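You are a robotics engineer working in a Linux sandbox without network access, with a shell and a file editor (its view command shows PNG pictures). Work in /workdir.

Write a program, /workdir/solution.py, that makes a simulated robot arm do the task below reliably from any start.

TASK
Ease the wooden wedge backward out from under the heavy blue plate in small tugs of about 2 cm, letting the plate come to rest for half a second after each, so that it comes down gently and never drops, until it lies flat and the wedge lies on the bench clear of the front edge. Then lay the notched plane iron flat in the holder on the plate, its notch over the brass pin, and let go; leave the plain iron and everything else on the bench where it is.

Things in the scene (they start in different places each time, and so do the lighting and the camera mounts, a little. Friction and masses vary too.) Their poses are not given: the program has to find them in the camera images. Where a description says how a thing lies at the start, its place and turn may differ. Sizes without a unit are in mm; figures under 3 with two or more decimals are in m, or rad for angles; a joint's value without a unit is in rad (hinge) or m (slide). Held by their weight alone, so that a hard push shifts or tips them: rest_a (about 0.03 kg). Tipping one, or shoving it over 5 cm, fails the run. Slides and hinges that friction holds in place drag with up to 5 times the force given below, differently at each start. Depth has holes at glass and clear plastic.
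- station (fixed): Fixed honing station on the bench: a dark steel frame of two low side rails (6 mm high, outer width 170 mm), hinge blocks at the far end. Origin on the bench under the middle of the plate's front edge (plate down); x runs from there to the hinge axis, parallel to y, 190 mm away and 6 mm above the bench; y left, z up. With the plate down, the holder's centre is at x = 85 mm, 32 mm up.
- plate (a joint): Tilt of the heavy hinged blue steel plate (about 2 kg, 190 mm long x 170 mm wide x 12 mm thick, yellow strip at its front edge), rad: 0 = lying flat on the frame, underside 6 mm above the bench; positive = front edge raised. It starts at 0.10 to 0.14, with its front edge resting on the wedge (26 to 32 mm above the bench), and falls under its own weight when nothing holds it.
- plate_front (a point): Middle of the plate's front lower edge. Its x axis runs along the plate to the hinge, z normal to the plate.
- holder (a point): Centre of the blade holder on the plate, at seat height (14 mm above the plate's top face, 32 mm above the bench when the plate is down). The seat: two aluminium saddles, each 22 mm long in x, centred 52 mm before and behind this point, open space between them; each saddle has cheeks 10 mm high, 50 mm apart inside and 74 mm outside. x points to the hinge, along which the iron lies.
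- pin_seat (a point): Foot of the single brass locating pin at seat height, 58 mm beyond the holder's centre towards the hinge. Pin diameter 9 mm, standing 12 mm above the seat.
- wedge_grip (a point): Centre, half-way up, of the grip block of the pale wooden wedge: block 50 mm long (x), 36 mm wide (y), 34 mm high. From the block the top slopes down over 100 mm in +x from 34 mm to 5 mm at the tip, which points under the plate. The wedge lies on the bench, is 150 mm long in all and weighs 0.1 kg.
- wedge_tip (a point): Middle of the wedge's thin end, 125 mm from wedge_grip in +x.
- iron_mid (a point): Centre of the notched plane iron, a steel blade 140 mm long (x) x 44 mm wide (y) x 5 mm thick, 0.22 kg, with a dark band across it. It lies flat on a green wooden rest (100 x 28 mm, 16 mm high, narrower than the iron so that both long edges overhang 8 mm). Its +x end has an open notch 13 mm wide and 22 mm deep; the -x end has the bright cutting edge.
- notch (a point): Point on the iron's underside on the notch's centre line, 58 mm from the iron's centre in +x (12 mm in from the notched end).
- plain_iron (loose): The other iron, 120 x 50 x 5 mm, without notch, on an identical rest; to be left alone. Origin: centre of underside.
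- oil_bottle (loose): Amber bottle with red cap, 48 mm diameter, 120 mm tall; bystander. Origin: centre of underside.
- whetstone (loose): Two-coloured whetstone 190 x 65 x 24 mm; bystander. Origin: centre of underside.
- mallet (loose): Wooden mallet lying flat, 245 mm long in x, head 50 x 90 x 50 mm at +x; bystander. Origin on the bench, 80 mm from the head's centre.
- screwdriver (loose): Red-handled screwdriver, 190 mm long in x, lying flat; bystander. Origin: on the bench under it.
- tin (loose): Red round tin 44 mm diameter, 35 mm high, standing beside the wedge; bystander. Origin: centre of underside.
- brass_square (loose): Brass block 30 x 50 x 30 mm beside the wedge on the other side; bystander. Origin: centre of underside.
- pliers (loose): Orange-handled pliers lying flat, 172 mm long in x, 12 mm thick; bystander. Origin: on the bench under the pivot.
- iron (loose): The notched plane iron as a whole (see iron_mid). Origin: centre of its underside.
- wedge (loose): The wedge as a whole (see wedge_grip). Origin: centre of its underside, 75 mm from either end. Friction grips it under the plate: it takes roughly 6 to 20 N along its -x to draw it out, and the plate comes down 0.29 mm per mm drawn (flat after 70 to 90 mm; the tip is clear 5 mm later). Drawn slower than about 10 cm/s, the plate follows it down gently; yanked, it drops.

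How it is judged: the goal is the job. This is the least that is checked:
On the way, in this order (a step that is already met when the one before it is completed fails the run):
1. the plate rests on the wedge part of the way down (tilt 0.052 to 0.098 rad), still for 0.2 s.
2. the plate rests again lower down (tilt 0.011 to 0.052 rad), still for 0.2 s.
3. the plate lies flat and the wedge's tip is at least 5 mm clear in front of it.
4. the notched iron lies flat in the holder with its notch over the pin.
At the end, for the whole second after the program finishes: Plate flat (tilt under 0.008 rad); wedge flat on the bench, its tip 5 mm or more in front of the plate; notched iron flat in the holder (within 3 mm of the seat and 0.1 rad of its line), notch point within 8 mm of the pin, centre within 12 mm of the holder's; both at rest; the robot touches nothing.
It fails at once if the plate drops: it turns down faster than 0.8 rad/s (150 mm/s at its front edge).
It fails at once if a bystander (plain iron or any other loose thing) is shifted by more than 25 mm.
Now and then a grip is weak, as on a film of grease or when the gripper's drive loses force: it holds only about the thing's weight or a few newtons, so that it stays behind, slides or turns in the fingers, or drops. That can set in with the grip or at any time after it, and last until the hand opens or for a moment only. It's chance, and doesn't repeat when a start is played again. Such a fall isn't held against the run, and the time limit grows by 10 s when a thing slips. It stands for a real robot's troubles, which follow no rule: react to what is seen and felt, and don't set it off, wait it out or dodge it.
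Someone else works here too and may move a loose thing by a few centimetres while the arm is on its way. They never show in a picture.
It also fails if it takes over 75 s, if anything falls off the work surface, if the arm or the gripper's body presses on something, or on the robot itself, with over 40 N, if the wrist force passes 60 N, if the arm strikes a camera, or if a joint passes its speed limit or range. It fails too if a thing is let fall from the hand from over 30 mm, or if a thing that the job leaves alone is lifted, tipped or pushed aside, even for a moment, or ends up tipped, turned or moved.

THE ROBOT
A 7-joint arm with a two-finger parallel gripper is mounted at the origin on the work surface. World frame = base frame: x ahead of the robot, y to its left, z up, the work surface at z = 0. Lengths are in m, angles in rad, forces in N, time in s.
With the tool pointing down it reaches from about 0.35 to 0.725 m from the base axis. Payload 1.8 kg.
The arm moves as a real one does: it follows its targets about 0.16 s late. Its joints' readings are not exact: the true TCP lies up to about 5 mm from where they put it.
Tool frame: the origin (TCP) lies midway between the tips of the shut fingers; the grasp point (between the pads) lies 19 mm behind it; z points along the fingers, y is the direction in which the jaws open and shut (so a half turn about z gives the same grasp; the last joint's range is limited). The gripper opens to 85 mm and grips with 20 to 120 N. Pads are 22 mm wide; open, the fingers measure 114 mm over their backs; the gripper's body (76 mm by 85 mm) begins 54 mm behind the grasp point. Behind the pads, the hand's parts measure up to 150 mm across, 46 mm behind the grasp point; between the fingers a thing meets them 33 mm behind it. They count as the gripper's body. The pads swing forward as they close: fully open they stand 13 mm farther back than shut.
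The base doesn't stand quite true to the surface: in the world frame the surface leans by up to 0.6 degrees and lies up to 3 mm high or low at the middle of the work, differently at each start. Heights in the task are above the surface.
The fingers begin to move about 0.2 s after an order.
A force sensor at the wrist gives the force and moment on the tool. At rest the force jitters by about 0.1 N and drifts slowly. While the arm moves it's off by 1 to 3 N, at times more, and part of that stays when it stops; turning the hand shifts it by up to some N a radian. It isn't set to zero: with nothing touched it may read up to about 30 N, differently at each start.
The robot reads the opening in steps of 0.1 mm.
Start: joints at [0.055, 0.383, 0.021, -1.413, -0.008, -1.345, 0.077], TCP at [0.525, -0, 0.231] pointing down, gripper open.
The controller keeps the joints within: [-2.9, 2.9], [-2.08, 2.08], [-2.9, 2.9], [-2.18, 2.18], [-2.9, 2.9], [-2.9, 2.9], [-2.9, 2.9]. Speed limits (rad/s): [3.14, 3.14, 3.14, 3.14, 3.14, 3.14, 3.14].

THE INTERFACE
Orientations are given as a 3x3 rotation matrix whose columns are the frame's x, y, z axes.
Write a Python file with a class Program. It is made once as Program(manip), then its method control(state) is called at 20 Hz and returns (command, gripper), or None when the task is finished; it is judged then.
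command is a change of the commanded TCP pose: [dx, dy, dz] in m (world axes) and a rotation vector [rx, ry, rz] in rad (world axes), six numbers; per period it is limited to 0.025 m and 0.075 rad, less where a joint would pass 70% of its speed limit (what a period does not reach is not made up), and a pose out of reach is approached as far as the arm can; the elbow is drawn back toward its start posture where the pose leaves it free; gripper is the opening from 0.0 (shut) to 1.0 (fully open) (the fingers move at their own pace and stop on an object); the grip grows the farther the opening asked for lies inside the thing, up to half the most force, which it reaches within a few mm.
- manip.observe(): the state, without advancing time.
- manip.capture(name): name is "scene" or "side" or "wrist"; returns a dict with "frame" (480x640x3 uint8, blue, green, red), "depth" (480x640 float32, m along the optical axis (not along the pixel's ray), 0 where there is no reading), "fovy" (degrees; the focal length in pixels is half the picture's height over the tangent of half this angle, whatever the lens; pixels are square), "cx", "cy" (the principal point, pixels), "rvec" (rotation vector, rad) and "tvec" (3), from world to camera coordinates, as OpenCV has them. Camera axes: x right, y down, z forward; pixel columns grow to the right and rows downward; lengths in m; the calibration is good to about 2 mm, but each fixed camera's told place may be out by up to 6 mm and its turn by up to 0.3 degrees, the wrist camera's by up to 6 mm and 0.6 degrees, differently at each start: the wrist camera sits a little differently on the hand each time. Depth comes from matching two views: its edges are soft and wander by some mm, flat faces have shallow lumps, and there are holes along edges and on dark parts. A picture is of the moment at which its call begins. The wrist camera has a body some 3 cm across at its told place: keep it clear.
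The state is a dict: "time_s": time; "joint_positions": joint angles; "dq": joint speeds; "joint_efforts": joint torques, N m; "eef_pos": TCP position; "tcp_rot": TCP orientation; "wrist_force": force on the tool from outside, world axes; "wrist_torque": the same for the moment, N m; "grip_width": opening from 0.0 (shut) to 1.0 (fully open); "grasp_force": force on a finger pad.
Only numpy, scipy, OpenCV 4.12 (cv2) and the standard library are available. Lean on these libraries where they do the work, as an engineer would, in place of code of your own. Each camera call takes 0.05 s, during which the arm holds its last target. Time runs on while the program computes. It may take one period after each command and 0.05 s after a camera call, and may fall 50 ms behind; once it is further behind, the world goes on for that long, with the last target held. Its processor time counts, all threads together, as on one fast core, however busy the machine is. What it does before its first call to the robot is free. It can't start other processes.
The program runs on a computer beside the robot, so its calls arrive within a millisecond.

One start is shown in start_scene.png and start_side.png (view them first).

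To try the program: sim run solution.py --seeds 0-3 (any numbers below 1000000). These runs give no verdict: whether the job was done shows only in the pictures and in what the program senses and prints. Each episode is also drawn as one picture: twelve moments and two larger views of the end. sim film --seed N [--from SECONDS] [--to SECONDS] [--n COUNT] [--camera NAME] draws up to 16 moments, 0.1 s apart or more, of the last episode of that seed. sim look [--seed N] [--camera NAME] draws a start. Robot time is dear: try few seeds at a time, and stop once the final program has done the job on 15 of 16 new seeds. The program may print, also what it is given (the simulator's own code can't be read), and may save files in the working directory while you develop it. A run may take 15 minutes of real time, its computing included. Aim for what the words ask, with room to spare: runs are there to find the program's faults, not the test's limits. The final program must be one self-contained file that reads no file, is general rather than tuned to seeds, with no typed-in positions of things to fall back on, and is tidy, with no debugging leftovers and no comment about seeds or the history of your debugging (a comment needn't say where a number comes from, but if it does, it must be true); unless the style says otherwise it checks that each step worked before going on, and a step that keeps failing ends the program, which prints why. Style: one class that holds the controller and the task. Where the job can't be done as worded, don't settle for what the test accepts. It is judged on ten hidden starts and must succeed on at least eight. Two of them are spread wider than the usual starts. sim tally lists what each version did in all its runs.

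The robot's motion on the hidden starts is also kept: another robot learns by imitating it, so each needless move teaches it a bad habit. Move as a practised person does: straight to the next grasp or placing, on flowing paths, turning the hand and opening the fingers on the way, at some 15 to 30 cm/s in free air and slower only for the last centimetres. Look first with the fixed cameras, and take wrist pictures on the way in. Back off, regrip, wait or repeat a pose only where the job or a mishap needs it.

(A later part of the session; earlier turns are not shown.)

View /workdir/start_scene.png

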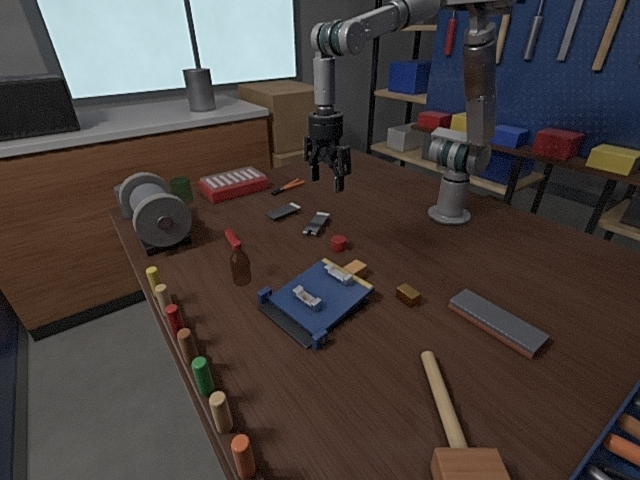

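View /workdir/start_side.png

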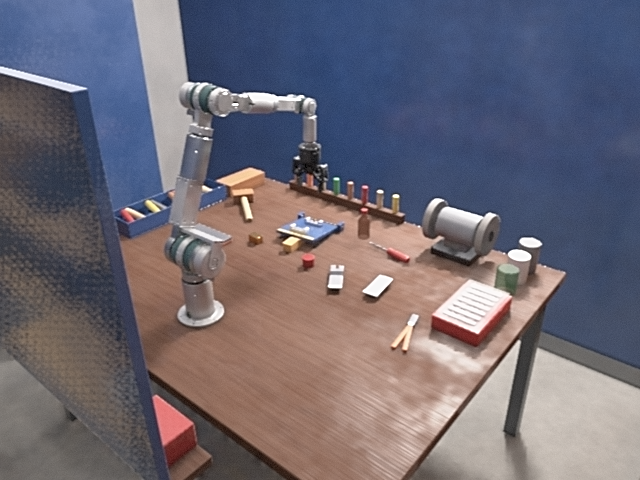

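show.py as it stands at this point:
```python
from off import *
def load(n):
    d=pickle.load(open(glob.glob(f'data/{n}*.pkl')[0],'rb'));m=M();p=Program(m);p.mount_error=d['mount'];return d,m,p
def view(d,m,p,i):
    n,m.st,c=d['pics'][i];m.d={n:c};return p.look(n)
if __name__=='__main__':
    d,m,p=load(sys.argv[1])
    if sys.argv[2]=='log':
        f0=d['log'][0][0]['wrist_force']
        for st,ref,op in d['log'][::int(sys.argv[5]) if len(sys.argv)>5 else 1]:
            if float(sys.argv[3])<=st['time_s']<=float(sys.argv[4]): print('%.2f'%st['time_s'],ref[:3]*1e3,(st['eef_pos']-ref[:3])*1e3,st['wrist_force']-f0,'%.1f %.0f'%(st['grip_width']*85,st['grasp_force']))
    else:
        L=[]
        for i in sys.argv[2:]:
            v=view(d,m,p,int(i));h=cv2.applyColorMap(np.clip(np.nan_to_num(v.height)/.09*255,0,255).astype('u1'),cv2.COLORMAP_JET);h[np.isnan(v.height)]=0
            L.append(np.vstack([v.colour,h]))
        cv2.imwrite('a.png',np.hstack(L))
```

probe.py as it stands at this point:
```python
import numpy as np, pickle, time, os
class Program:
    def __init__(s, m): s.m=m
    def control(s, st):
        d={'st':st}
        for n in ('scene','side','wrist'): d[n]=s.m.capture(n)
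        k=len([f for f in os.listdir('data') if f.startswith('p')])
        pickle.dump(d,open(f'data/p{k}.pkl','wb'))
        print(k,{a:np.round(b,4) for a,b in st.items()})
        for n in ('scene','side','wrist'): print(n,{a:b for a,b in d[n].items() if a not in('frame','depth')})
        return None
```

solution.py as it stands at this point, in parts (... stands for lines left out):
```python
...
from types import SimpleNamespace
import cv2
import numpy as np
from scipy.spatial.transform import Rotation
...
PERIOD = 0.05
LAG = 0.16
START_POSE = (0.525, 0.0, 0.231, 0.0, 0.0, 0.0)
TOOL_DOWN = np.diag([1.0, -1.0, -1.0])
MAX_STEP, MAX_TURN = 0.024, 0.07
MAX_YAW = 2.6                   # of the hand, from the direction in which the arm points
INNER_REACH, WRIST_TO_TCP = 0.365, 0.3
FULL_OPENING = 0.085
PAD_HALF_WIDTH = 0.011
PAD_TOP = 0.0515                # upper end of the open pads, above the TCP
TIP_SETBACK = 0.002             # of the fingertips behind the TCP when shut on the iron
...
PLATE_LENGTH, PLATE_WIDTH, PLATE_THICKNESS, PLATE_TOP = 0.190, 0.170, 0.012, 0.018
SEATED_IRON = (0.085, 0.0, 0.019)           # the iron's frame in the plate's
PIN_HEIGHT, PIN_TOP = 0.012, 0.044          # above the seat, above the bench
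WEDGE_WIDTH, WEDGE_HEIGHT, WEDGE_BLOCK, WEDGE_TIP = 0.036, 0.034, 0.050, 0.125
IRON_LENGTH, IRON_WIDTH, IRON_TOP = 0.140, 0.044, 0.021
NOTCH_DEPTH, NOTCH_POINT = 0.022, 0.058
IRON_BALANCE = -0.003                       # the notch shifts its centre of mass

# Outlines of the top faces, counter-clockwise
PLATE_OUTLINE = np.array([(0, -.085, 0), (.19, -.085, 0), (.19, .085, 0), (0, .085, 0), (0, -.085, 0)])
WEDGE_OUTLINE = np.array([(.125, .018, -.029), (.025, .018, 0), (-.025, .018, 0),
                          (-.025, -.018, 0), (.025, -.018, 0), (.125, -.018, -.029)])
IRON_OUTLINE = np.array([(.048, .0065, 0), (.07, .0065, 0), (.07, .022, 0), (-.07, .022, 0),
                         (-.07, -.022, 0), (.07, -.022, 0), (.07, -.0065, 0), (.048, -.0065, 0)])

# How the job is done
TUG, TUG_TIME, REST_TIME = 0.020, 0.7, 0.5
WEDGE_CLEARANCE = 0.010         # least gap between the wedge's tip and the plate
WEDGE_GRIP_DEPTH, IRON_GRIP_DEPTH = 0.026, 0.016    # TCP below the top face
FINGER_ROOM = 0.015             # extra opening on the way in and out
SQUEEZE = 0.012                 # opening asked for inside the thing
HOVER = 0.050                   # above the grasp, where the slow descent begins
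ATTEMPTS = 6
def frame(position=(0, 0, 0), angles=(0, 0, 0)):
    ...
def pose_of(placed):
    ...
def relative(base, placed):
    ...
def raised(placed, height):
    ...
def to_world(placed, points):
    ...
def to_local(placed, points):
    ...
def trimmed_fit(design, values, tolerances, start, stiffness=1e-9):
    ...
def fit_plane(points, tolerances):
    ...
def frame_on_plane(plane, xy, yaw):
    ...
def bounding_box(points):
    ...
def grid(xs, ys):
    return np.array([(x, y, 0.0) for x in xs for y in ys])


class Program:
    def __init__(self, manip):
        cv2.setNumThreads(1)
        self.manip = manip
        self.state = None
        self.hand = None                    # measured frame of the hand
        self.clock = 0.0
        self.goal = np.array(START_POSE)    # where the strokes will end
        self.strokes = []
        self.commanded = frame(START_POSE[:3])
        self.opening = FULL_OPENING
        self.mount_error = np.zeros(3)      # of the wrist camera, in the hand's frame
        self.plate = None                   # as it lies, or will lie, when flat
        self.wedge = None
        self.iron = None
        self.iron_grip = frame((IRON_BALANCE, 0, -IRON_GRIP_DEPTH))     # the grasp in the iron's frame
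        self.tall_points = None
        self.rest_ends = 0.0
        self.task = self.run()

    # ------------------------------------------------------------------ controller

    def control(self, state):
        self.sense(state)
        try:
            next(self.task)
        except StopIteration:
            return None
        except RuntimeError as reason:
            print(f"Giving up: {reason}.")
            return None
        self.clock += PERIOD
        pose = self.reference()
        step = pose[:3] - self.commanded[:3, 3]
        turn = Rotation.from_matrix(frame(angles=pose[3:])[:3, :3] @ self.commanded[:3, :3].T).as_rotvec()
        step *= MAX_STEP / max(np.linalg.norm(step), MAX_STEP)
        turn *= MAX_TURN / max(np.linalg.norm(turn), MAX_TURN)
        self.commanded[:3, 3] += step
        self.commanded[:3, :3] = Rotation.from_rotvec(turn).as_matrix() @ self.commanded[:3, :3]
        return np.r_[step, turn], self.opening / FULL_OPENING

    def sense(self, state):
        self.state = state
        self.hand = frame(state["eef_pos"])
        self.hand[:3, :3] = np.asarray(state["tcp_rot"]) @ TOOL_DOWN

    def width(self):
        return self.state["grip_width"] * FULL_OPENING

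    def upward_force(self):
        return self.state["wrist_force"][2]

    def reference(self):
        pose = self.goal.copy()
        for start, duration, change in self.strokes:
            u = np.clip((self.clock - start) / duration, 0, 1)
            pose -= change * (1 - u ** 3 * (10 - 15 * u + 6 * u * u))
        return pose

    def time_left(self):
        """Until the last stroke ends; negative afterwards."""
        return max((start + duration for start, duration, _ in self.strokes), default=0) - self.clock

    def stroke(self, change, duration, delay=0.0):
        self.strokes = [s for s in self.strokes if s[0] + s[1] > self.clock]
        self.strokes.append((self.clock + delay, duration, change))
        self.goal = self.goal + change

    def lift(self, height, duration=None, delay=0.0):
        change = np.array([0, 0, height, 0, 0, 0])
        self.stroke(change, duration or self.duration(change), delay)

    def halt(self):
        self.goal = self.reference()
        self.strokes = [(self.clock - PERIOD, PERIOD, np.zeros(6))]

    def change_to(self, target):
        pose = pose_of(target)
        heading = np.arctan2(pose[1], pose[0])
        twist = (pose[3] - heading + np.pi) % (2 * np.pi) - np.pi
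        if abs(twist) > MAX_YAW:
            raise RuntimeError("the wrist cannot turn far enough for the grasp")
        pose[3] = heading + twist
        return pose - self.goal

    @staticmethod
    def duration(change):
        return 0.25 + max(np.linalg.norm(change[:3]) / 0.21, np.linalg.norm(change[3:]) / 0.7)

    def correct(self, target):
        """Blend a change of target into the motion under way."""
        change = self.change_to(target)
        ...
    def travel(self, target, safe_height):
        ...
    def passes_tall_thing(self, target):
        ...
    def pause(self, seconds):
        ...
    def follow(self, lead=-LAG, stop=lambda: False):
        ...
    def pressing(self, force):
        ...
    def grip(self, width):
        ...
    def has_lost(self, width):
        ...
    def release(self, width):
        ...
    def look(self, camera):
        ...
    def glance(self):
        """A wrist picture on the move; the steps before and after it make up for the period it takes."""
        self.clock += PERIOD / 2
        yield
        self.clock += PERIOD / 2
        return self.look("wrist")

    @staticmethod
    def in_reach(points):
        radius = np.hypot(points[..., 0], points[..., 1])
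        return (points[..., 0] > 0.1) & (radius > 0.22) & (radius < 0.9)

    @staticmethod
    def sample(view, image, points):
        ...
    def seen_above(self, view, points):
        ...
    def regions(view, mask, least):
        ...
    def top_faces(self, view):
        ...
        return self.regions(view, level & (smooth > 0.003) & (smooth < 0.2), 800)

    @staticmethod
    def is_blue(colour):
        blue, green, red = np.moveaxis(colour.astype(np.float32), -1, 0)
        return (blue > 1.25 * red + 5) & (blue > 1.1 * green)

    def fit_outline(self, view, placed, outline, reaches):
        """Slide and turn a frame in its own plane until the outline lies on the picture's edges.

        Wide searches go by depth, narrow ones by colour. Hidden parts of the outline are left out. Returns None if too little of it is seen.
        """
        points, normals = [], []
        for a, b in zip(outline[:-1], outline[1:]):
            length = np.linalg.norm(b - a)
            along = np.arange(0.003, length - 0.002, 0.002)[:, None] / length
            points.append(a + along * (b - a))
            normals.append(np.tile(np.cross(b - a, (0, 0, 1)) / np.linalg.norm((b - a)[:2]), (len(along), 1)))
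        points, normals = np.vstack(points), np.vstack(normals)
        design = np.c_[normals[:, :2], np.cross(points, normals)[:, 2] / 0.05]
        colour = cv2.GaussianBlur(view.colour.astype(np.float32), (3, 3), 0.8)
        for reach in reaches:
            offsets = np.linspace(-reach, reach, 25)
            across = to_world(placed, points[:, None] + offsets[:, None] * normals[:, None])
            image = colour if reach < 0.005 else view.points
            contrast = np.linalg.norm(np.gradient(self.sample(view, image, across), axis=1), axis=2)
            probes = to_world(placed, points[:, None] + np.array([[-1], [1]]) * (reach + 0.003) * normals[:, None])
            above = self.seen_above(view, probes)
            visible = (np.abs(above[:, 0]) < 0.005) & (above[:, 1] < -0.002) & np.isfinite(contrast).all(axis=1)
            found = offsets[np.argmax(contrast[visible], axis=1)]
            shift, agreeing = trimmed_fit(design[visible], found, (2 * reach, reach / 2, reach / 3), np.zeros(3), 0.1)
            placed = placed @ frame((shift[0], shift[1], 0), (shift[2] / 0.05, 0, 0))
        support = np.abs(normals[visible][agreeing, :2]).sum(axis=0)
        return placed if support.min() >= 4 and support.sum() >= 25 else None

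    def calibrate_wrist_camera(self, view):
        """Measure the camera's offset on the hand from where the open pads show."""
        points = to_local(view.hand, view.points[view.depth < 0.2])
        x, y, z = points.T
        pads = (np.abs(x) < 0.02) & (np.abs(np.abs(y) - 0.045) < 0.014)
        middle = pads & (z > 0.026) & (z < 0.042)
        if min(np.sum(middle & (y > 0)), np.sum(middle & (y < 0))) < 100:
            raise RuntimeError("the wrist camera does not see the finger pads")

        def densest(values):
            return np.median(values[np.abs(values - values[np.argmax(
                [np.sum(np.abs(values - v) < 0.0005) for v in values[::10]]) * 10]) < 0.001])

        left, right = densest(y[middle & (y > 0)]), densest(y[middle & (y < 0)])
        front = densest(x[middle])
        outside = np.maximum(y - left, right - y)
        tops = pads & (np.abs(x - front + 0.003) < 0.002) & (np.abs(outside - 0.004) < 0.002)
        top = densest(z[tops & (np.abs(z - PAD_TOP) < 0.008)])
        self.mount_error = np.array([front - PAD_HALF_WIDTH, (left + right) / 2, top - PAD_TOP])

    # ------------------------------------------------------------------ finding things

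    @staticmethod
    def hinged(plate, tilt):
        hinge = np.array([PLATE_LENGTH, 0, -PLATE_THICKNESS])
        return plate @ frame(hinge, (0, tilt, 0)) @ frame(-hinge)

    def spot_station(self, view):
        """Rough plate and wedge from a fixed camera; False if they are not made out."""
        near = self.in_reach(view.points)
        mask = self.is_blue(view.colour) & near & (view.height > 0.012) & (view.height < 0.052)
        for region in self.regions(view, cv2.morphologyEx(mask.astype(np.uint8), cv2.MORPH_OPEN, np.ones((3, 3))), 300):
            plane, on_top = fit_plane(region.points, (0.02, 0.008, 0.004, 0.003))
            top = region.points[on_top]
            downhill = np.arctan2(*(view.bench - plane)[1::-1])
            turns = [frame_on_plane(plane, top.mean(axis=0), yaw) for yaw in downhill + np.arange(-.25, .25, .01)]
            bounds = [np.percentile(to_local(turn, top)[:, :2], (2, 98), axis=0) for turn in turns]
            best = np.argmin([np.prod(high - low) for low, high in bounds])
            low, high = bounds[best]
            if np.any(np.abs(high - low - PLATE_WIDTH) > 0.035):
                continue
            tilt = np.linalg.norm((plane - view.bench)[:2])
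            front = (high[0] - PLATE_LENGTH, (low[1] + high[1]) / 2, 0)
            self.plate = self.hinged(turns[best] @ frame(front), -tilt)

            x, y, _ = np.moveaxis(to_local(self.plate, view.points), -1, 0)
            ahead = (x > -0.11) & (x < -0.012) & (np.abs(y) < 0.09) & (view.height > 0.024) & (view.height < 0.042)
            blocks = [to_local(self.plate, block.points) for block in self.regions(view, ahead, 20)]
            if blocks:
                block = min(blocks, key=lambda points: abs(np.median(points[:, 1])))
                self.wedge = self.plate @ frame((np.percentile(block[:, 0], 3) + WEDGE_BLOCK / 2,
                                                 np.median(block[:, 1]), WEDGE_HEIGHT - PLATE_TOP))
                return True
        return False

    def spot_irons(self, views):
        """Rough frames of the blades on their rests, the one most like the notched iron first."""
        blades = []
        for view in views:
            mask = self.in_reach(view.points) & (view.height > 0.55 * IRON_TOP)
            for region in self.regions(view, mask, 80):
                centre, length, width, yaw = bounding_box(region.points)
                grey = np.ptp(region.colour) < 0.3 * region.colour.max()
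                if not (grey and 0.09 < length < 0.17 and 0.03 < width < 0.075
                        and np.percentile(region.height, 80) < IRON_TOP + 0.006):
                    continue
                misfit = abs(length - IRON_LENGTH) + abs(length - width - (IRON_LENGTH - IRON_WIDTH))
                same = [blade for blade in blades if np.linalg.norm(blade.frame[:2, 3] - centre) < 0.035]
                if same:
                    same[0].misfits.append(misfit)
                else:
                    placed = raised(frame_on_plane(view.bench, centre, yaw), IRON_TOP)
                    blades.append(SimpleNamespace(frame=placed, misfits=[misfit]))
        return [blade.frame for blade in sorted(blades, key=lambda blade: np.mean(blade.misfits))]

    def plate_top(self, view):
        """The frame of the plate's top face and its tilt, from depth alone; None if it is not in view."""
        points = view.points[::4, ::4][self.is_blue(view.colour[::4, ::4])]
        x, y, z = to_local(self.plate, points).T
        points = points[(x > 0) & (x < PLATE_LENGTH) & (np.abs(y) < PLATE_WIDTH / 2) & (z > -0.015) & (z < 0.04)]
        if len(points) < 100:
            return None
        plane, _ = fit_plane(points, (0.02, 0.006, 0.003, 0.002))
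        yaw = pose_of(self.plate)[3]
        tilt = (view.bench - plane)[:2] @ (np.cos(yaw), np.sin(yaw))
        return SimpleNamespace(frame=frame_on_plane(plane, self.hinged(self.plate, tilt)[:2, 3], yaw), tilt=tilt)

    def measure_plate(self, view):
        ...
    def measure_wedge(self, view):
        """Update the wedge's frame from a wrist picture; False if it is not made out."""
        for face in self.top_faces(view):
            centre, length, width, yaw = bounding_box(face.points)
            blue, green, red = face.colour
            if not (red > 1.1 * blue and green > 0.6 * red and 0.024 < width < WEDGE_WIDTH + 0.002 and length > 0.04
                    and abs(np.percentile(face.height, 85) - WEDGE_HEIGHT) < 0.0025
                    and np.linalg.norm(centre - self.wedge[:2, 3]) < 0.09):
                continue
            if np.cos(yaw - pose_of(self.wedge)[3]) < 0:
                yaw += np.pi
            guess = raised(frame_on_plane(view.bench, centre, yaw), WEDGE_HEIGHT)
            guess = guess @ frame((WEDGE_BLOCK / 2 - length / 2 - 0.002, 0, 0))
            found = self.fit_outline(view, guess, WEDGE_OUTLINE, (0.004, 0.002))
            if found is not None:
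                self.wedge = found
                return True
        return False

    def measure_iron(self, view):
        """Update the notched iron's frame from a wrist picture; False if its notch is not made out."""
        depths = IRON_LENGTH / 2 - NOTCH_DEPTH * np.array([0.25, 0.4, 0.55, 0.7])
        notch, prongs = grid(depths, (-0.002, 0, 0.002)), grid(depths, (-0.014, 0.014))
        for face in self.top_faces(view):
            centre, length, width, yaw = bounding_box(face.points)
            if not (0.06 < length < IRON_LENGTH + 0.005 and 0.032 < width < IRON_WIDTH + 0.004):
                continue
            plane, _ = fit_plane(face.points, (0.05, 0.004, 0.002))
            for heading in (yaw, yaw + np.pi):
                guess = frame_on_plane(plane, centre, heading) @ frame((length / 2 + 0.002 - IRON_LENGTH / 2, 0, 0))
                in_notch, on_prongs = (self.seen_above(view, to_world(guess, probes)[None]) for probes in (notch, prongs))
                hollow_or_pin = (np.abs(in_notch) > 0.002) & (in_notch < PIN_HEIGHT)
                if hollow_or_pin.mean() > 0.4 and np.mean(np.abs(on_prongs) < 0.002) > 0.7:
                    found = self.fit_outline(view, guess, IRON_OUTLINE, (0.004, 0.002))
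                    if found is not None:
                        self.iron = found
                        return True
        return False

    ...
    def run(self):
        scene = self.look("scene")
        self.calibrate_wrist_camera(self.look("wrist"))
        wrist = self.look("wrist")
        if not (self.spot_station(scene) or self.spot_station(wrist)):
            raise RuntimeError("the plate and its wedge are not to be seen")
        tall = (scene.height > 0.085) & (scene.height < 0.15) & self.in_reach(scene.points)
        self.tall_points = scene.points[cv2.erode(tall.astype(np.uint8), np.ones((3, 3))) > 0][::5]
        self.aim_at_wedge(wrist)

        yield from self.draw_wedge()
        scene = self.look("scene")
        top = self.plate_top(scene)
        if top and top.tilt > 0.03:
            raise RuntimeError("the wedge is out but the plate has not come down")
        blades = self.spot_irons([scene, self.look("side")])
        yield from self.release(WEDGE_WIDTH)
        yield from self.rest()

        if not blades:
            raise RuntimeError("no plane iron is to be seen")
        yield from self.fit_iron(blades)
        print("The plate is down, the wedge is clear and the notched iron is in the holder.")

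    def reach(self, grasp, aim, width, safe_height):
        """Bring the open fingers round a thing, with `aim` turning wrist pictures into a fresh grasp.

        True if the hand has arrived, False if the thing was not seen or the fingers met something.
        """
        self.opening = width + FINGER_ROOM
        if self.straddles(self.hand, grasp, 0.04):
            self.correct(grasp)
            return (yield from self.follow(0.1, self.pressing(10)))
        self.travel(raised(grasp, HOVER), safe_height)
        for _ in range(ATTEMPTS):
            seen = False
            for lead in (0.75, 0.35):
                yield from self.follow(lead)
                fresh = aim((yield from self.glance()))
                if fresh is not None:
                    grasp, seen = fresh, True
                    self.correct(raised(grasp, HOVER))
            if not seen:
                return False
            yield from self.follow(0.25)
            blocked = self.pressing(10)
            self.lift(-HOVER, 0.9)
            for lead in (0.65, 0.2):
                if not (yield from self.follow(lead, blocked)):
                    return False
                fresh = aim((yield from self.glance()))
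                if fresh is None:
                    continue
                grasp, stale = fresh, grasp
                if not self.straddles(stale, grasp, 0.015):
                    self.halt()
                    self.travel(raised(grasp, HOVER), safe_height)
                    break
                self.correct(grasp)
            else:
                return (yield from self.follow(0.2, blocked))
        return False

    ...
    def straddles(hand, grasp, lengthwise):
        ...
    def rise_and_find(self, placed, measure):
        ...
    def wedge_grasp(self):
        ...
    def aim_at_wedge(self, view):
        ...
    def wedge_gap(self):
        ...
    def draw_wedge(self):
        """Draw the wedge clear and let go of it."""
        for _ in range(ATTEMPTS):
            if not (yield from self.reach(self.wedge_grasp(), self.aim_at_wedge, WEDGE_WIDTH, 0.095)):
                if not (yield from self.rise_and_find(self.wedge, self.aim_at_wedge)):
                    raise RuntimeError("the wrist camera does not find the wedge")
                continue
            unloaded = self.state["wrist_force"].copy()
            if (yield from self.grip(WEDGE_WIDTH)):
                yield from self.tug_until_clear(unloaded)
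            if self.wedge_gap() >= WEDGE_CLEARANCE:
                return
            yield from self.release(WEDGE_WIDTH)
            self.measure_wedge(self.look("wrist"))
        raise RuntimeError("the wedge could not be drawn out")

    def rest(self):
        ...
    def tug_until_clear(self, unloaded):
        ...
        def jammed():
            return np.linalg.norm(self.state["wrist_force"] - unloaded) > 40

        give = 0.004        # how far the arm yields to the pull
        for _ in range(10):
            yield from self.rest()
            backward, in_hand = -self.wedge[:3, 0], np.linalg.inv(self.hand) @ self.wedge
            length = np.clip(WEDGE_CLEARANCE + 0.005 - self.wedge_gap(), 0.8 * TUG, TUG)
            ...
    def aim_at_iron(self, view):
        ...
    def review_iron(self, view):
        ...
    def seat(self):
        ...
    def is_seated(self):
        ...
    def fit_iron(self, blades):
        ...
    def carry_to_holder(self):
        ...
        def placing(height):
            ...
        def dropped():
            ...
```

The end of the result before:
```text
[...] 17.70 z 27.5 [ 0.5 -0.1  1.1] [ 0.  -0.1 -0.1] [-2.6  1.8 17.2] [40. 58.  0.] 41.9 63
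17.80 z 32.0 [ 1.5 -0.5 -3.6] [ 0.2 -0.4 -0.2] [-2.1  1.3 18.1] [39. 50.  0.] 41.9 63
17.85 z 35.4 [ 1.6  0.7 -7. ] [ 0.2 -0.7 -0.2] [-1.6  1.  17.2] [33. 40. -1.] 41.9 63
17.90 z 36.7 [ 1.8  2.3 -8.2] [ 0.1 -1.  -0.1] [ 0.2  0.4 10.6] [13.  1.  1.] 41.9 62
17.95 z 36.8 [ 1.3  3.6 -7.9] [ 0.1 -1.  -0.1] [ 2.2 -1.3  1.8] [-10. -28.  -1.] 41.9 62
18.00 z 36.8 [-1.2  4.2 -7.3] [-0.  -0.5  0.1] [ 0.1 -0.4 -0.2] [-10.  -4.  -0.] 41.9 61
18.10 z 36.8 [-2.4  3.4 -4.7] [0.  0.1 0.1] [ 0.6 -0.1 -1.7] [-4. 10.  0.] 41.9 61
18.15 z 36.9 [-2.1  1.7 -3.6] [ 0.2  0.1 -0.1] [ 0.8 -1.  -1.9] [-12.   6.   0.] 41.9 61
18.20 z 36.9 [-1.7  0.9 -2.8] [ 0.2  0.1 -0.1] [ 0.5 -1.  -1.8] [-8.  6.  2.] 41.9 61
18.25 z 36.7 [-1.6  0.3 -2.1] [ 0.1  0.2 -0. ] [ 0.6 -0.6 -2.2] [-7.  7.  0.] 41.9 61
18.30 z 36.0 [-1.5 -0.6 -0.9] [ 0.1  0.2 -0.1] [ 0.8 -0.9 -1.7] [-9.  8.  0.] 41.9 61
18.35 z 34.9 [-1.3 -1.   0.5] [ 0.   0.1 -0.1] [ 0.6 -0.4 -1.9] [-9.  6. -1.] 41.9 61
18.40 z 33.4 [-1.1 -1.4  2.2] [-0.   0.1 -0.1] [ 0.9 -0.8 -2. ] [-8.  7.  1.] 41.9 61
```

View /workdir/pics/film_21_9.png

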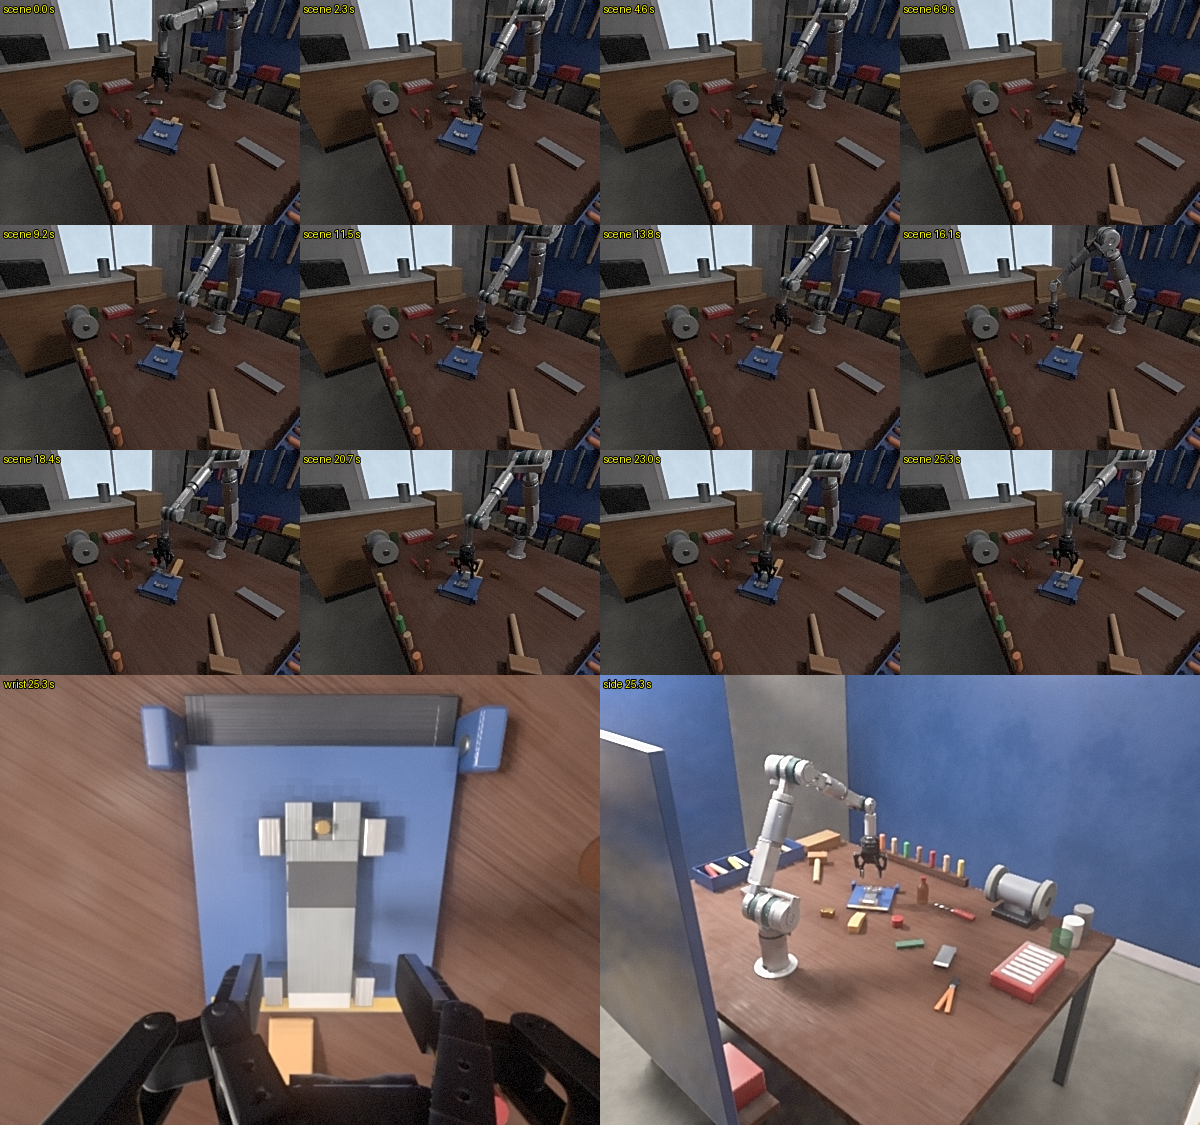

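```bash
cd /workdir; cat > m1.py <<'E'
from show import *
L=[]
for n,i in(('r45_13_17004',18),('r54_12_40428',18),('r45_13_17004',12),('r46_2_33172',29)):
    d,m,p=load(n);v=view(d,m,p,i);im=v.colour.copy();im2=im.copy()
    if i!=12:
      for f in p.top_faces(v):
        print(n,np.array(bounding_box(f.points)[1:3])*1e3,f.height.mean()*1e3)
        s=to_local(v.eye,f.points);px=(s[:,:2]/s[:,2:]*v.focal+v.centre).round().astype(int).clip(0,[639,479]);im2[px[:,1],px[:,0]]=np.random.randint(0,255,3)
    else: im2[p.is_blue(im)]=(0,255,0)
    L.append(np.vstack([im,im2]))
cv2.imwrite('a.png',np.hstack(L))
E
python3 m1.py
```

View /workdir/a.png

```text
r45_13_17004 [176.4 165.6] 17.85301
r45_13_17004 [119.6  42. ] 84.56217
r45_13_17004 [48.2 19. ] 31.86781
r45_13_17004 [16.1 14.3] 125.89417
r45_13_17004 [30.5 14.5] 17.884909
r45_13_17004 [54.5 20.8] 23.757977
r45_13_17004 [15.7 10. ] 126.665085
r45_13_17004 [19.  10.3] 41.92983
r45_13_17004 [19.1  9.4] 41.82906
r54_12_40428 [172.3 166. ] 17.87975
r54_12_40428 [121.6  41.9] 81.571236
r54_12_40428 [48.2 19.4] 31.897604
r54_12_40428 [44.6 28.5] 29.929497
r54_12_40428 [31.3 16.2] 17.881807
r54_12_40428 [14.5 14.3] 123.83172
r54_12_40428 [17.   9.2] 124.34881
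r54_12_40428 [19.4 10.4] 42.063477
r54_12_40428 [19.3  9.6] 41.916634
r46_2_33172 [121.9  41.8] 26.582632
r46_2_33172 [19.7 10.3] 24.168108
r46_2_33172 [19.7 10.3] 24.003
r46_2_33172 [15.9 14.4] 69.58155
r46_2_33172 [29.2 13.8] 14.052179
r46_2_33172 [12.1  7.9] 15.7821045
```

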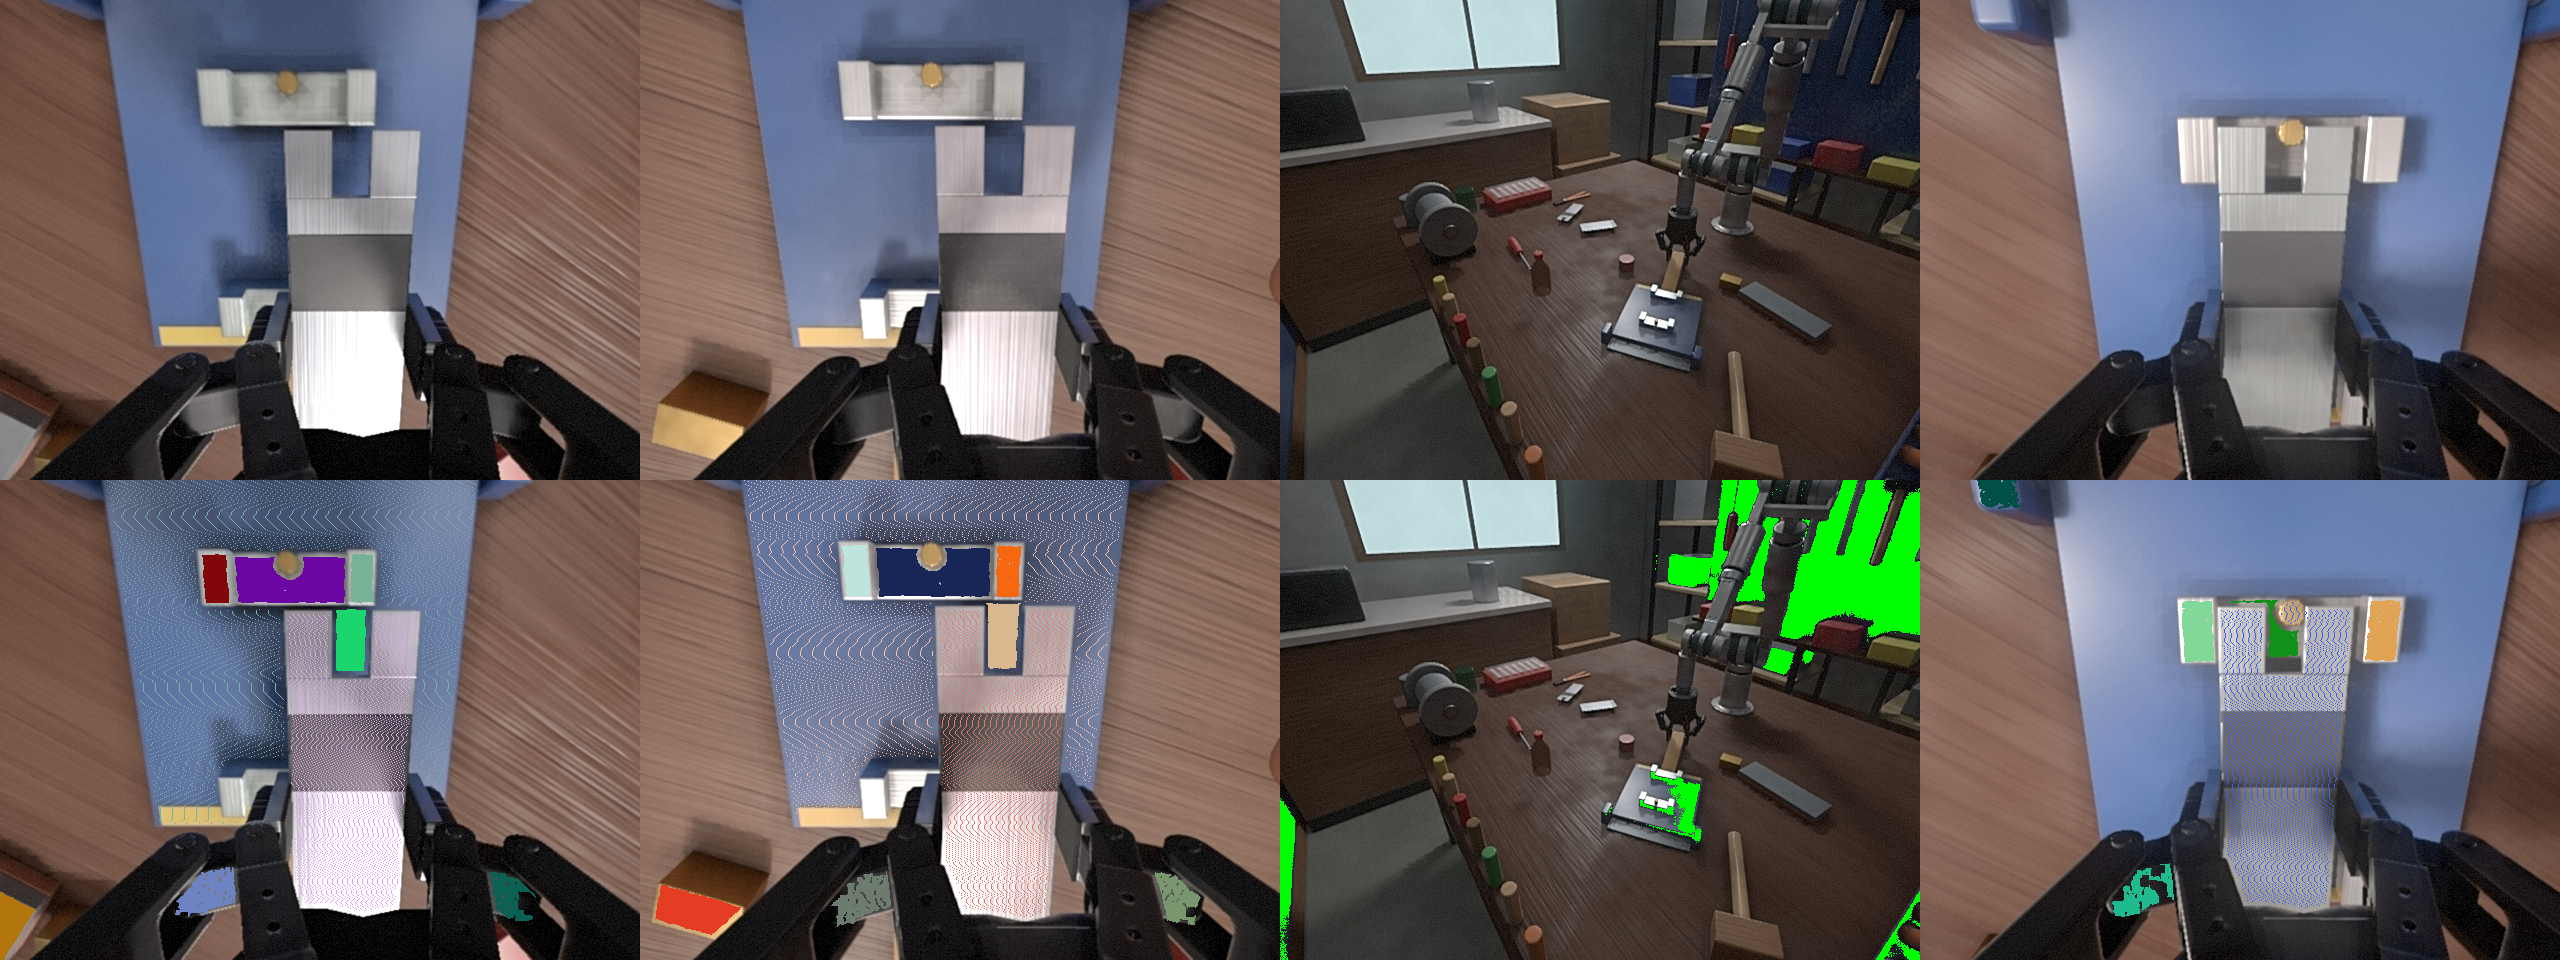

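```bash
cd /workdir; python3 - <<'E'
s=open('solution.py').read()
def rep(a,b):
    global s
    assert s.count(a)==1,a
    s=s.replace(a,b)
a=s.index("    @staticmethod\n    def is_blue");b=s.index("    def fit_outline");s=s[:a]+s[b:]
a=s.index("    def spot_station");b=s.index("    def spot_irons")
s=s[:a]+'''    def spot_plate(self, view):
        """Rough frame of the plate, the one slightly sloping surface of its size; False if there is none."""
        low_things = self.in_reach(view.points) & (view.height > 0.013) & (view.height < 0.052)
        for region in self.regions(view, low_things, 500):
            plane, _ = fit_plane(region.points, (0.02, 0.008, 0.005, 0.003, 0.003))
            downhill = (view.bench - plane)[:2]
            tilt = np.linalg.norm(downhill)
            if not 0.06 < tilt < 0.2:
                continue
            on_plane = low_things & (np.abs(view.points @ np.float32((*plane[:2], -1)) + plane[2]) < 0.004)
            on_plane &= np.linalg.norm(view.points - region.points.mean(axis=0), axis=2) < 0.17
            on_plane = cv2.morphologyEx(on_plane.astype(np.uint8), cv2.MORPH_OPEN, np.ones((3, 3)))
            for top in self.regions(view, on_plane, 500):
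                yaws = np.arctan2(downhill[1], downhill[0]) + np.arange(-0.25, 0.25, 0.01)
                turns = [frame_on_plane(plane, top.points.mean(axis=0), yaw) for yaw in yaws]
                bounds = [np.percentile(to_local(turn, top.points)[:, :2], (2, 98), axis=0) for turn in turns]
                best = np.argmin([np.prod(high - low) for low, high in bounds])
                low, high = bounds[best]
                if np.all(np.abs(high - low - (PLATE_LENGTH, PLATE_WIDTH)) < 0.035):
                    front = (high[0] - PLATE_LENGTH, (low[1] + high[1]) / 2, 0)
                    self.plate = self.hinged(turns[best] @ frame(front), -tilt)
                    return True
        return False

    def spot_wedge(self, view):
        """Rough frame of the wedge, the block that sticks out from the plate; False if there is none."""
        x, y, _ = np.moveaxis(to_local(self.plate, view.points), -1, 0)
        in_front = (x > -0.11) & (x < -0.012) & (np.abs(y) < 0.09) & (view.height > 0.024) & (view.height < 0.042)
        blocks = [to_local(self.plate, block.points) for block in self.regions(view, in_front, 30)]
        if blocks:
            block = min(blocks, key=lambda points: abs(np.median(points[:, 1])) - points[:, 0].max())
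            self.wedge = self.plate @ frame((np.percentile(block[:, 0], 3) + WEDGE_BLOCK / 2,
                                             np.median(block[:, 1]), WEDGE_HEIGHT - PLATE_TOP))
        return bool(blocks)

'''+s[b:]
rep("""        if not (self.spot_station(scene) or self.spot_station(wrist)):
""","""        if not any(self.spot_plate(view) and self.spot_wedge(view) for view in (scene, wrist)):
""")
rep("""        points = view.points[::4, ::4][self.is_blue(view.colour[::4, ::4])]
""","""        points = view.points[::4, ::4].reshape(-1, 3)
""")
rep("(x > 0) & (x < PLATE_LENGTH) & (np.abs(y) < PLATE_WIDTH / 2) & (z > -0.015) & (z < 0.04)]",
    "beside_holder & (z > -0.012) & (z < 0.036)]")
rep("""        points = points[beside_holder""","""        beside_holder = (x > 0.01) & (x < PLATE_LENGTH - 0.01) & (np.abs(y) > 0.04) & (np.abs(y) < 0.075)
        points = points[beside_holder""")
rep("if len(points) < 100:\n            return None","if len(points) < 60:\n            return None")
rep("""                grey = np.ptp(region.colour) < 0.3 * region.colour.max()
                if not (grey and 0.09 < length < 0.17 and 0.03 < width < 0.075
""","""                if not (0.09 < length < 0.17 and 0.03 < width < 0.075
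""")
rep("""(IRON_LENGTH - IRON_WIDTH))
""","""(IRON_LENGTH - IRON_WIDTH))
                misfit += 0.2 * max(0, np.ptp(region.colour) / region.colour.max() - 0.25)
""")
rep("""        for face in self.top_faces(view):
            centre, length, width, yaw = bounding_box(face.points)
            blue, green, red = face.colour
            if not (red > 1.1 * blue and green > 0.6 * red and 0.024""","""        for face in self.top_faces(view):
            centre, length, width, yaw = bounding_box(face.points)
            _, green, red = face.colour
            if not (green > 0.55 * red and 0.024""")
rep("WEDGE_OUTLINE, (0.004, 0.002))","WEDGE_OUTLINE, (0.005, 0.0025, 0.0015))")
rep("IRON_OUTLINE, (0.004, 0.002))","IRON_OUTLINE, (0.005, 0.0025, 0.0015))")
rep("(.07, -.0065, 0), (.048, -.0065, 0)])","(.07, -.0065, 0), (.048, -.0065, 0),\n                         (.048, .0065, 0)])")
rep("""        if min(np.sum(middle & (y > 0)), np.sum(middle & (y < 0))) < 100:
            raise RuntimeError("the wrist camera does not see the finger pads")

        def densest(values):
            return np.median(values[np.abs(values - values[np.argmax(
                [np.sum(np.abs(values - v) < 0.0005) for v in values[::10]]) * 10]) < 0.001])
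""","""
        def densest(values):
            if len(values) < 10:
                raise RuntimeError("the wrist camera does not see the finger pads")
            trials = values[::4]
            peak = trials[np.argmax(np.sum(np.abs(values - trials[:, None]) < 0.0005, axis=1))]
            return np.median(values[np.abs(values - peak) < 0.001])
""")
rep("""        for _ in range(ATTEMPTS):
            seen = False""","""        for attempt in range(ATTEMPTS):
            seen = False""")
rep("""                if fresh is None:
                    continue
                grasp, stale = fresh, grasp
                if not self.straddles(stale, grasp, 0.015):
""","""                if fresh is None:
                    moved = attempt == 0
                else:
                    moved, grasp = not self.straddles(grasp, fresh, 0.015), fresh
                if moved:
""")
rep("0.8 * TUG, TUG)","0.9 * TUG, TUG)")
open('solution.py','w').write(s)
E
sed -i "s/k=len(.*/k=str(int.from_bytes(os.urandom(3),'big'))/; /print/d" probe.py; sim run probe.py --seeds 100-115 | tail -1
cat > reg.py <<'E'
from show import *
import solution
sets=[]
for f in sorted(glob.glob('data/p*.pkl')):
    d=pickle.load(open(f,'rb'));sets.append((f,d))
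ims=[]
for f,d in sets:
    m=M();m.d=d;m.st=d['st'];p=Program(m);sc=p.look('scene');sd=p.look('side');p.calibrate_wrist_camera(p.look('wrist'));w=p.look('wrist')
    t=time.time();ok=p.spot_plate(sc) and p.spot_wedge(sc);t=time.time()-t
    if not ok: print(f,'FAIL');continue
    a,b=p.plate,p.wedge;r1=p.measure_plate(w);r2=p.measure_wedge(w)
    B=p.spot_irons([sc,sd]);B1=p.spot_irons([sc]);B2=p.spot_irons([sd])
    same=[bool(x and np.linalg.norm(x[0][:2,3]-B[0][:2,3])<.03) for x in(B1,B2)]
    print(f[5:-4],'%.2f'%t,p.mount_error*1e3,r1,(P(a)-P(p.plate))[[0,1,3]],r2,(P(b)-P(p.wedge))[[0,1,3]],P(p.plate)[[0,1,3]],len(B),same,P(B[0])[[0,1,3]])
    im=sd.colour.copy();im2=sc.colour.copy();draw(sd,im,raised(B[0],0)@np.diag([1.3,1.6,1,1]),IRON_OUTLINE,(0,255,0));ims.append(cv2.resize(im[220:330,290:430],None,fx=2.2,fy=2.2,interpolation=cv2.INTER_CUBIC))
while len(ims)%6: ims.append(ims[0]*0)
cv2.imwrite('a.png',np.vstack([np.hstack(ims[i:i+6]) for i in range(0,len(ims),6)]))
E
python3 reg.py
```

View /workdir/a.png

```text
16 run
p0 0.06 [ 2.  -0.7  2.9] True [-0.2 -3.6  1.8] True [-3.3 -1.3  2.3] [472.7 221.4  25.5] 3 [True, True] [ 395.2 -254.6  -47.7]
p1 0.06 [-1.7 -2.1  1.6] True [-6.1 -2.7  0.7] True [-7.7  0.7  1. ] [542.1  40.3   6.2] 3 [False, True] [ 405.6 -149.2   -6.3]
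p1108770 0.06 [-0.7 -1.   2.3] True [4.6 1.2 0.7] True [4.8 5.5 0.8] [489.7 160.4  26.1] 3 [True, True] [ 371.2 -451.9    4.8]
p11116764 0.05 [-0.4 -0.6 -3.1] True [-0.3  2.3  2.4] True [-1.5  3.6  2. ] [585.3  13.4  29.8] 4 [True, True] [ 505.  -441.5   17.9]
p12123957 0.06 [ 3.  -6.1  1.2] True [-5.3  4.1  1.8] True [-6.8  6.4  1.7] [452.1 220.1  16.5] 3 [True, True] [ 352.2 -455.9   -7.9]
p12303772 0.06 [-0.8 -3.   0.1] True [-1.3 -6.3  1.1] True [-4.3 -6.3  0.9] [561.1  26.9  34.7] 3 [True, True] [ 494.6 -284.9  -19.4]
p14018574 0.05 [-0.2 -1.7  1. ] True [-4.6 -3.2  1.5] True [-7.8  0.8  1.2] [568.3  12.6  28.4] 4 [True, True] [ 489.4 -440.5   20.5]
p1498498 0.06 [-2.   0.3  1.1] True [-2.4  1.5  1.4] True [-2.6  3.7  1.4] [477.4 196.2   6.6] 3 [True, True] [ 417.7 -223.5   14.7]
p15243899 0.06 [ 2.4 -3.1  1.4] True [ 3.1 -3.1  2. ] True [0.9 0.9 2.7] [487.1 225.3   6.4] 3 [True, True] [ 392.5 -352.6  -23.5]
p15662719 0.06 [ 3.6 -0.3 -6. ] True [-1.6 -7.2  0.3] True [-0. -7. -0.] [549.7 140.8  33.5] 3 [False, True] [ 491.5 -411.8  -31.6]
p16217871 0.06 [-2.7  0.1 -2.8] True [-8.6 -0.3  1.1] True [-7.7  1.3  1.1] [525.8 103.3  17.2] 3 [True, False] [ 477.1 -399.4  -11.4]
p1707251 0.06 [-1.3  1.6  1.9] True [-2.9  1.4  1.7] True [-8.3  4.5  1.8] [519.3 118.9   9.9] 3 [True, True] [ 396.1 -237.9   -9.3]
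p2 0.05 [-3.  -1.3 -0.2] True [-3.6  5.   0.8] True [-4.3  7.8  1.2] [477.   36.2   8.3] 4 [False, True] [ 406.7 -437.7   -7.1]
p3 0.06 [-0.8  3.5  1.3] True [ 2.1 -3.7  1.6] True [ 0.7 -1.2  1.6] [534.3  51.8  38.2] 3 [True, True] [ 396.4 -376.3    8.1]
p3320894 0.06 [ 3.8  0.4 -4.8] True [-4.2  2.4 -0.8] False [0. 0. 0.] [460.7 104.8  15.9] 3 [True, True] [ 359.1 -242.7   25. ]
p3416790 0.05 [ 2.6 -5.7  0.9] True [-2.2 -5.2  2. ] True [-1.6 -0.8  1.9] [575.4  57.5  23.2] 4 [True, True] [ 523.  -416.4   12.9]
p3470534 0.06 [ 6.7 -1.1  0.5] True [-4.3  0.5  1.3] True [-9.3 -1.6  1.3] [464.9  83.8  26.3] 3 [True, True] [ 444.1 -212.4   24.4]
p4 0.06 [ 5.4 -1.4 -2.5] True [ 0.6 -0.8  1.1] True [ 0.5 -0.1  1. ] [497.  127.1  15.1] 3 [True, True] [ 429.3 -291.5    8.6]
p5 0.06 [ 2.5 -0.5 -4.6] True [-3.3 -3.2  2.3] True [-0.4  3.2  2.3] [556.  131.    8.5] 2 [True, True] [ 415.5 -127.4   19.9]
p8015871 0.06 [ 2.1 -0.9  2. ] True [-2.  -3.9  1.9] True [ 1.4 -0.5  2. ] [521.3 115.3  21.3] 5 [True, True] [ 421.5 -371.7  -14.7]
p8493746 0.05 [ 1.6 -1.9 -1.8] True [ 2.   0.2 -1. ] True [ 2.8 -0.1 -0.8] [549.   44.3  31.2] 3 [True, True] [ 459.8 -475.3  -24.1]
p9135786 0.06 [-1.7 -0.4  3.4] True [-8.5  4.  -1.2] True [-6.7  3.8 -1.2] [565.3 133.7  22.8] 4 [True, True] [ 470.3 -136.5   17.2]
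```

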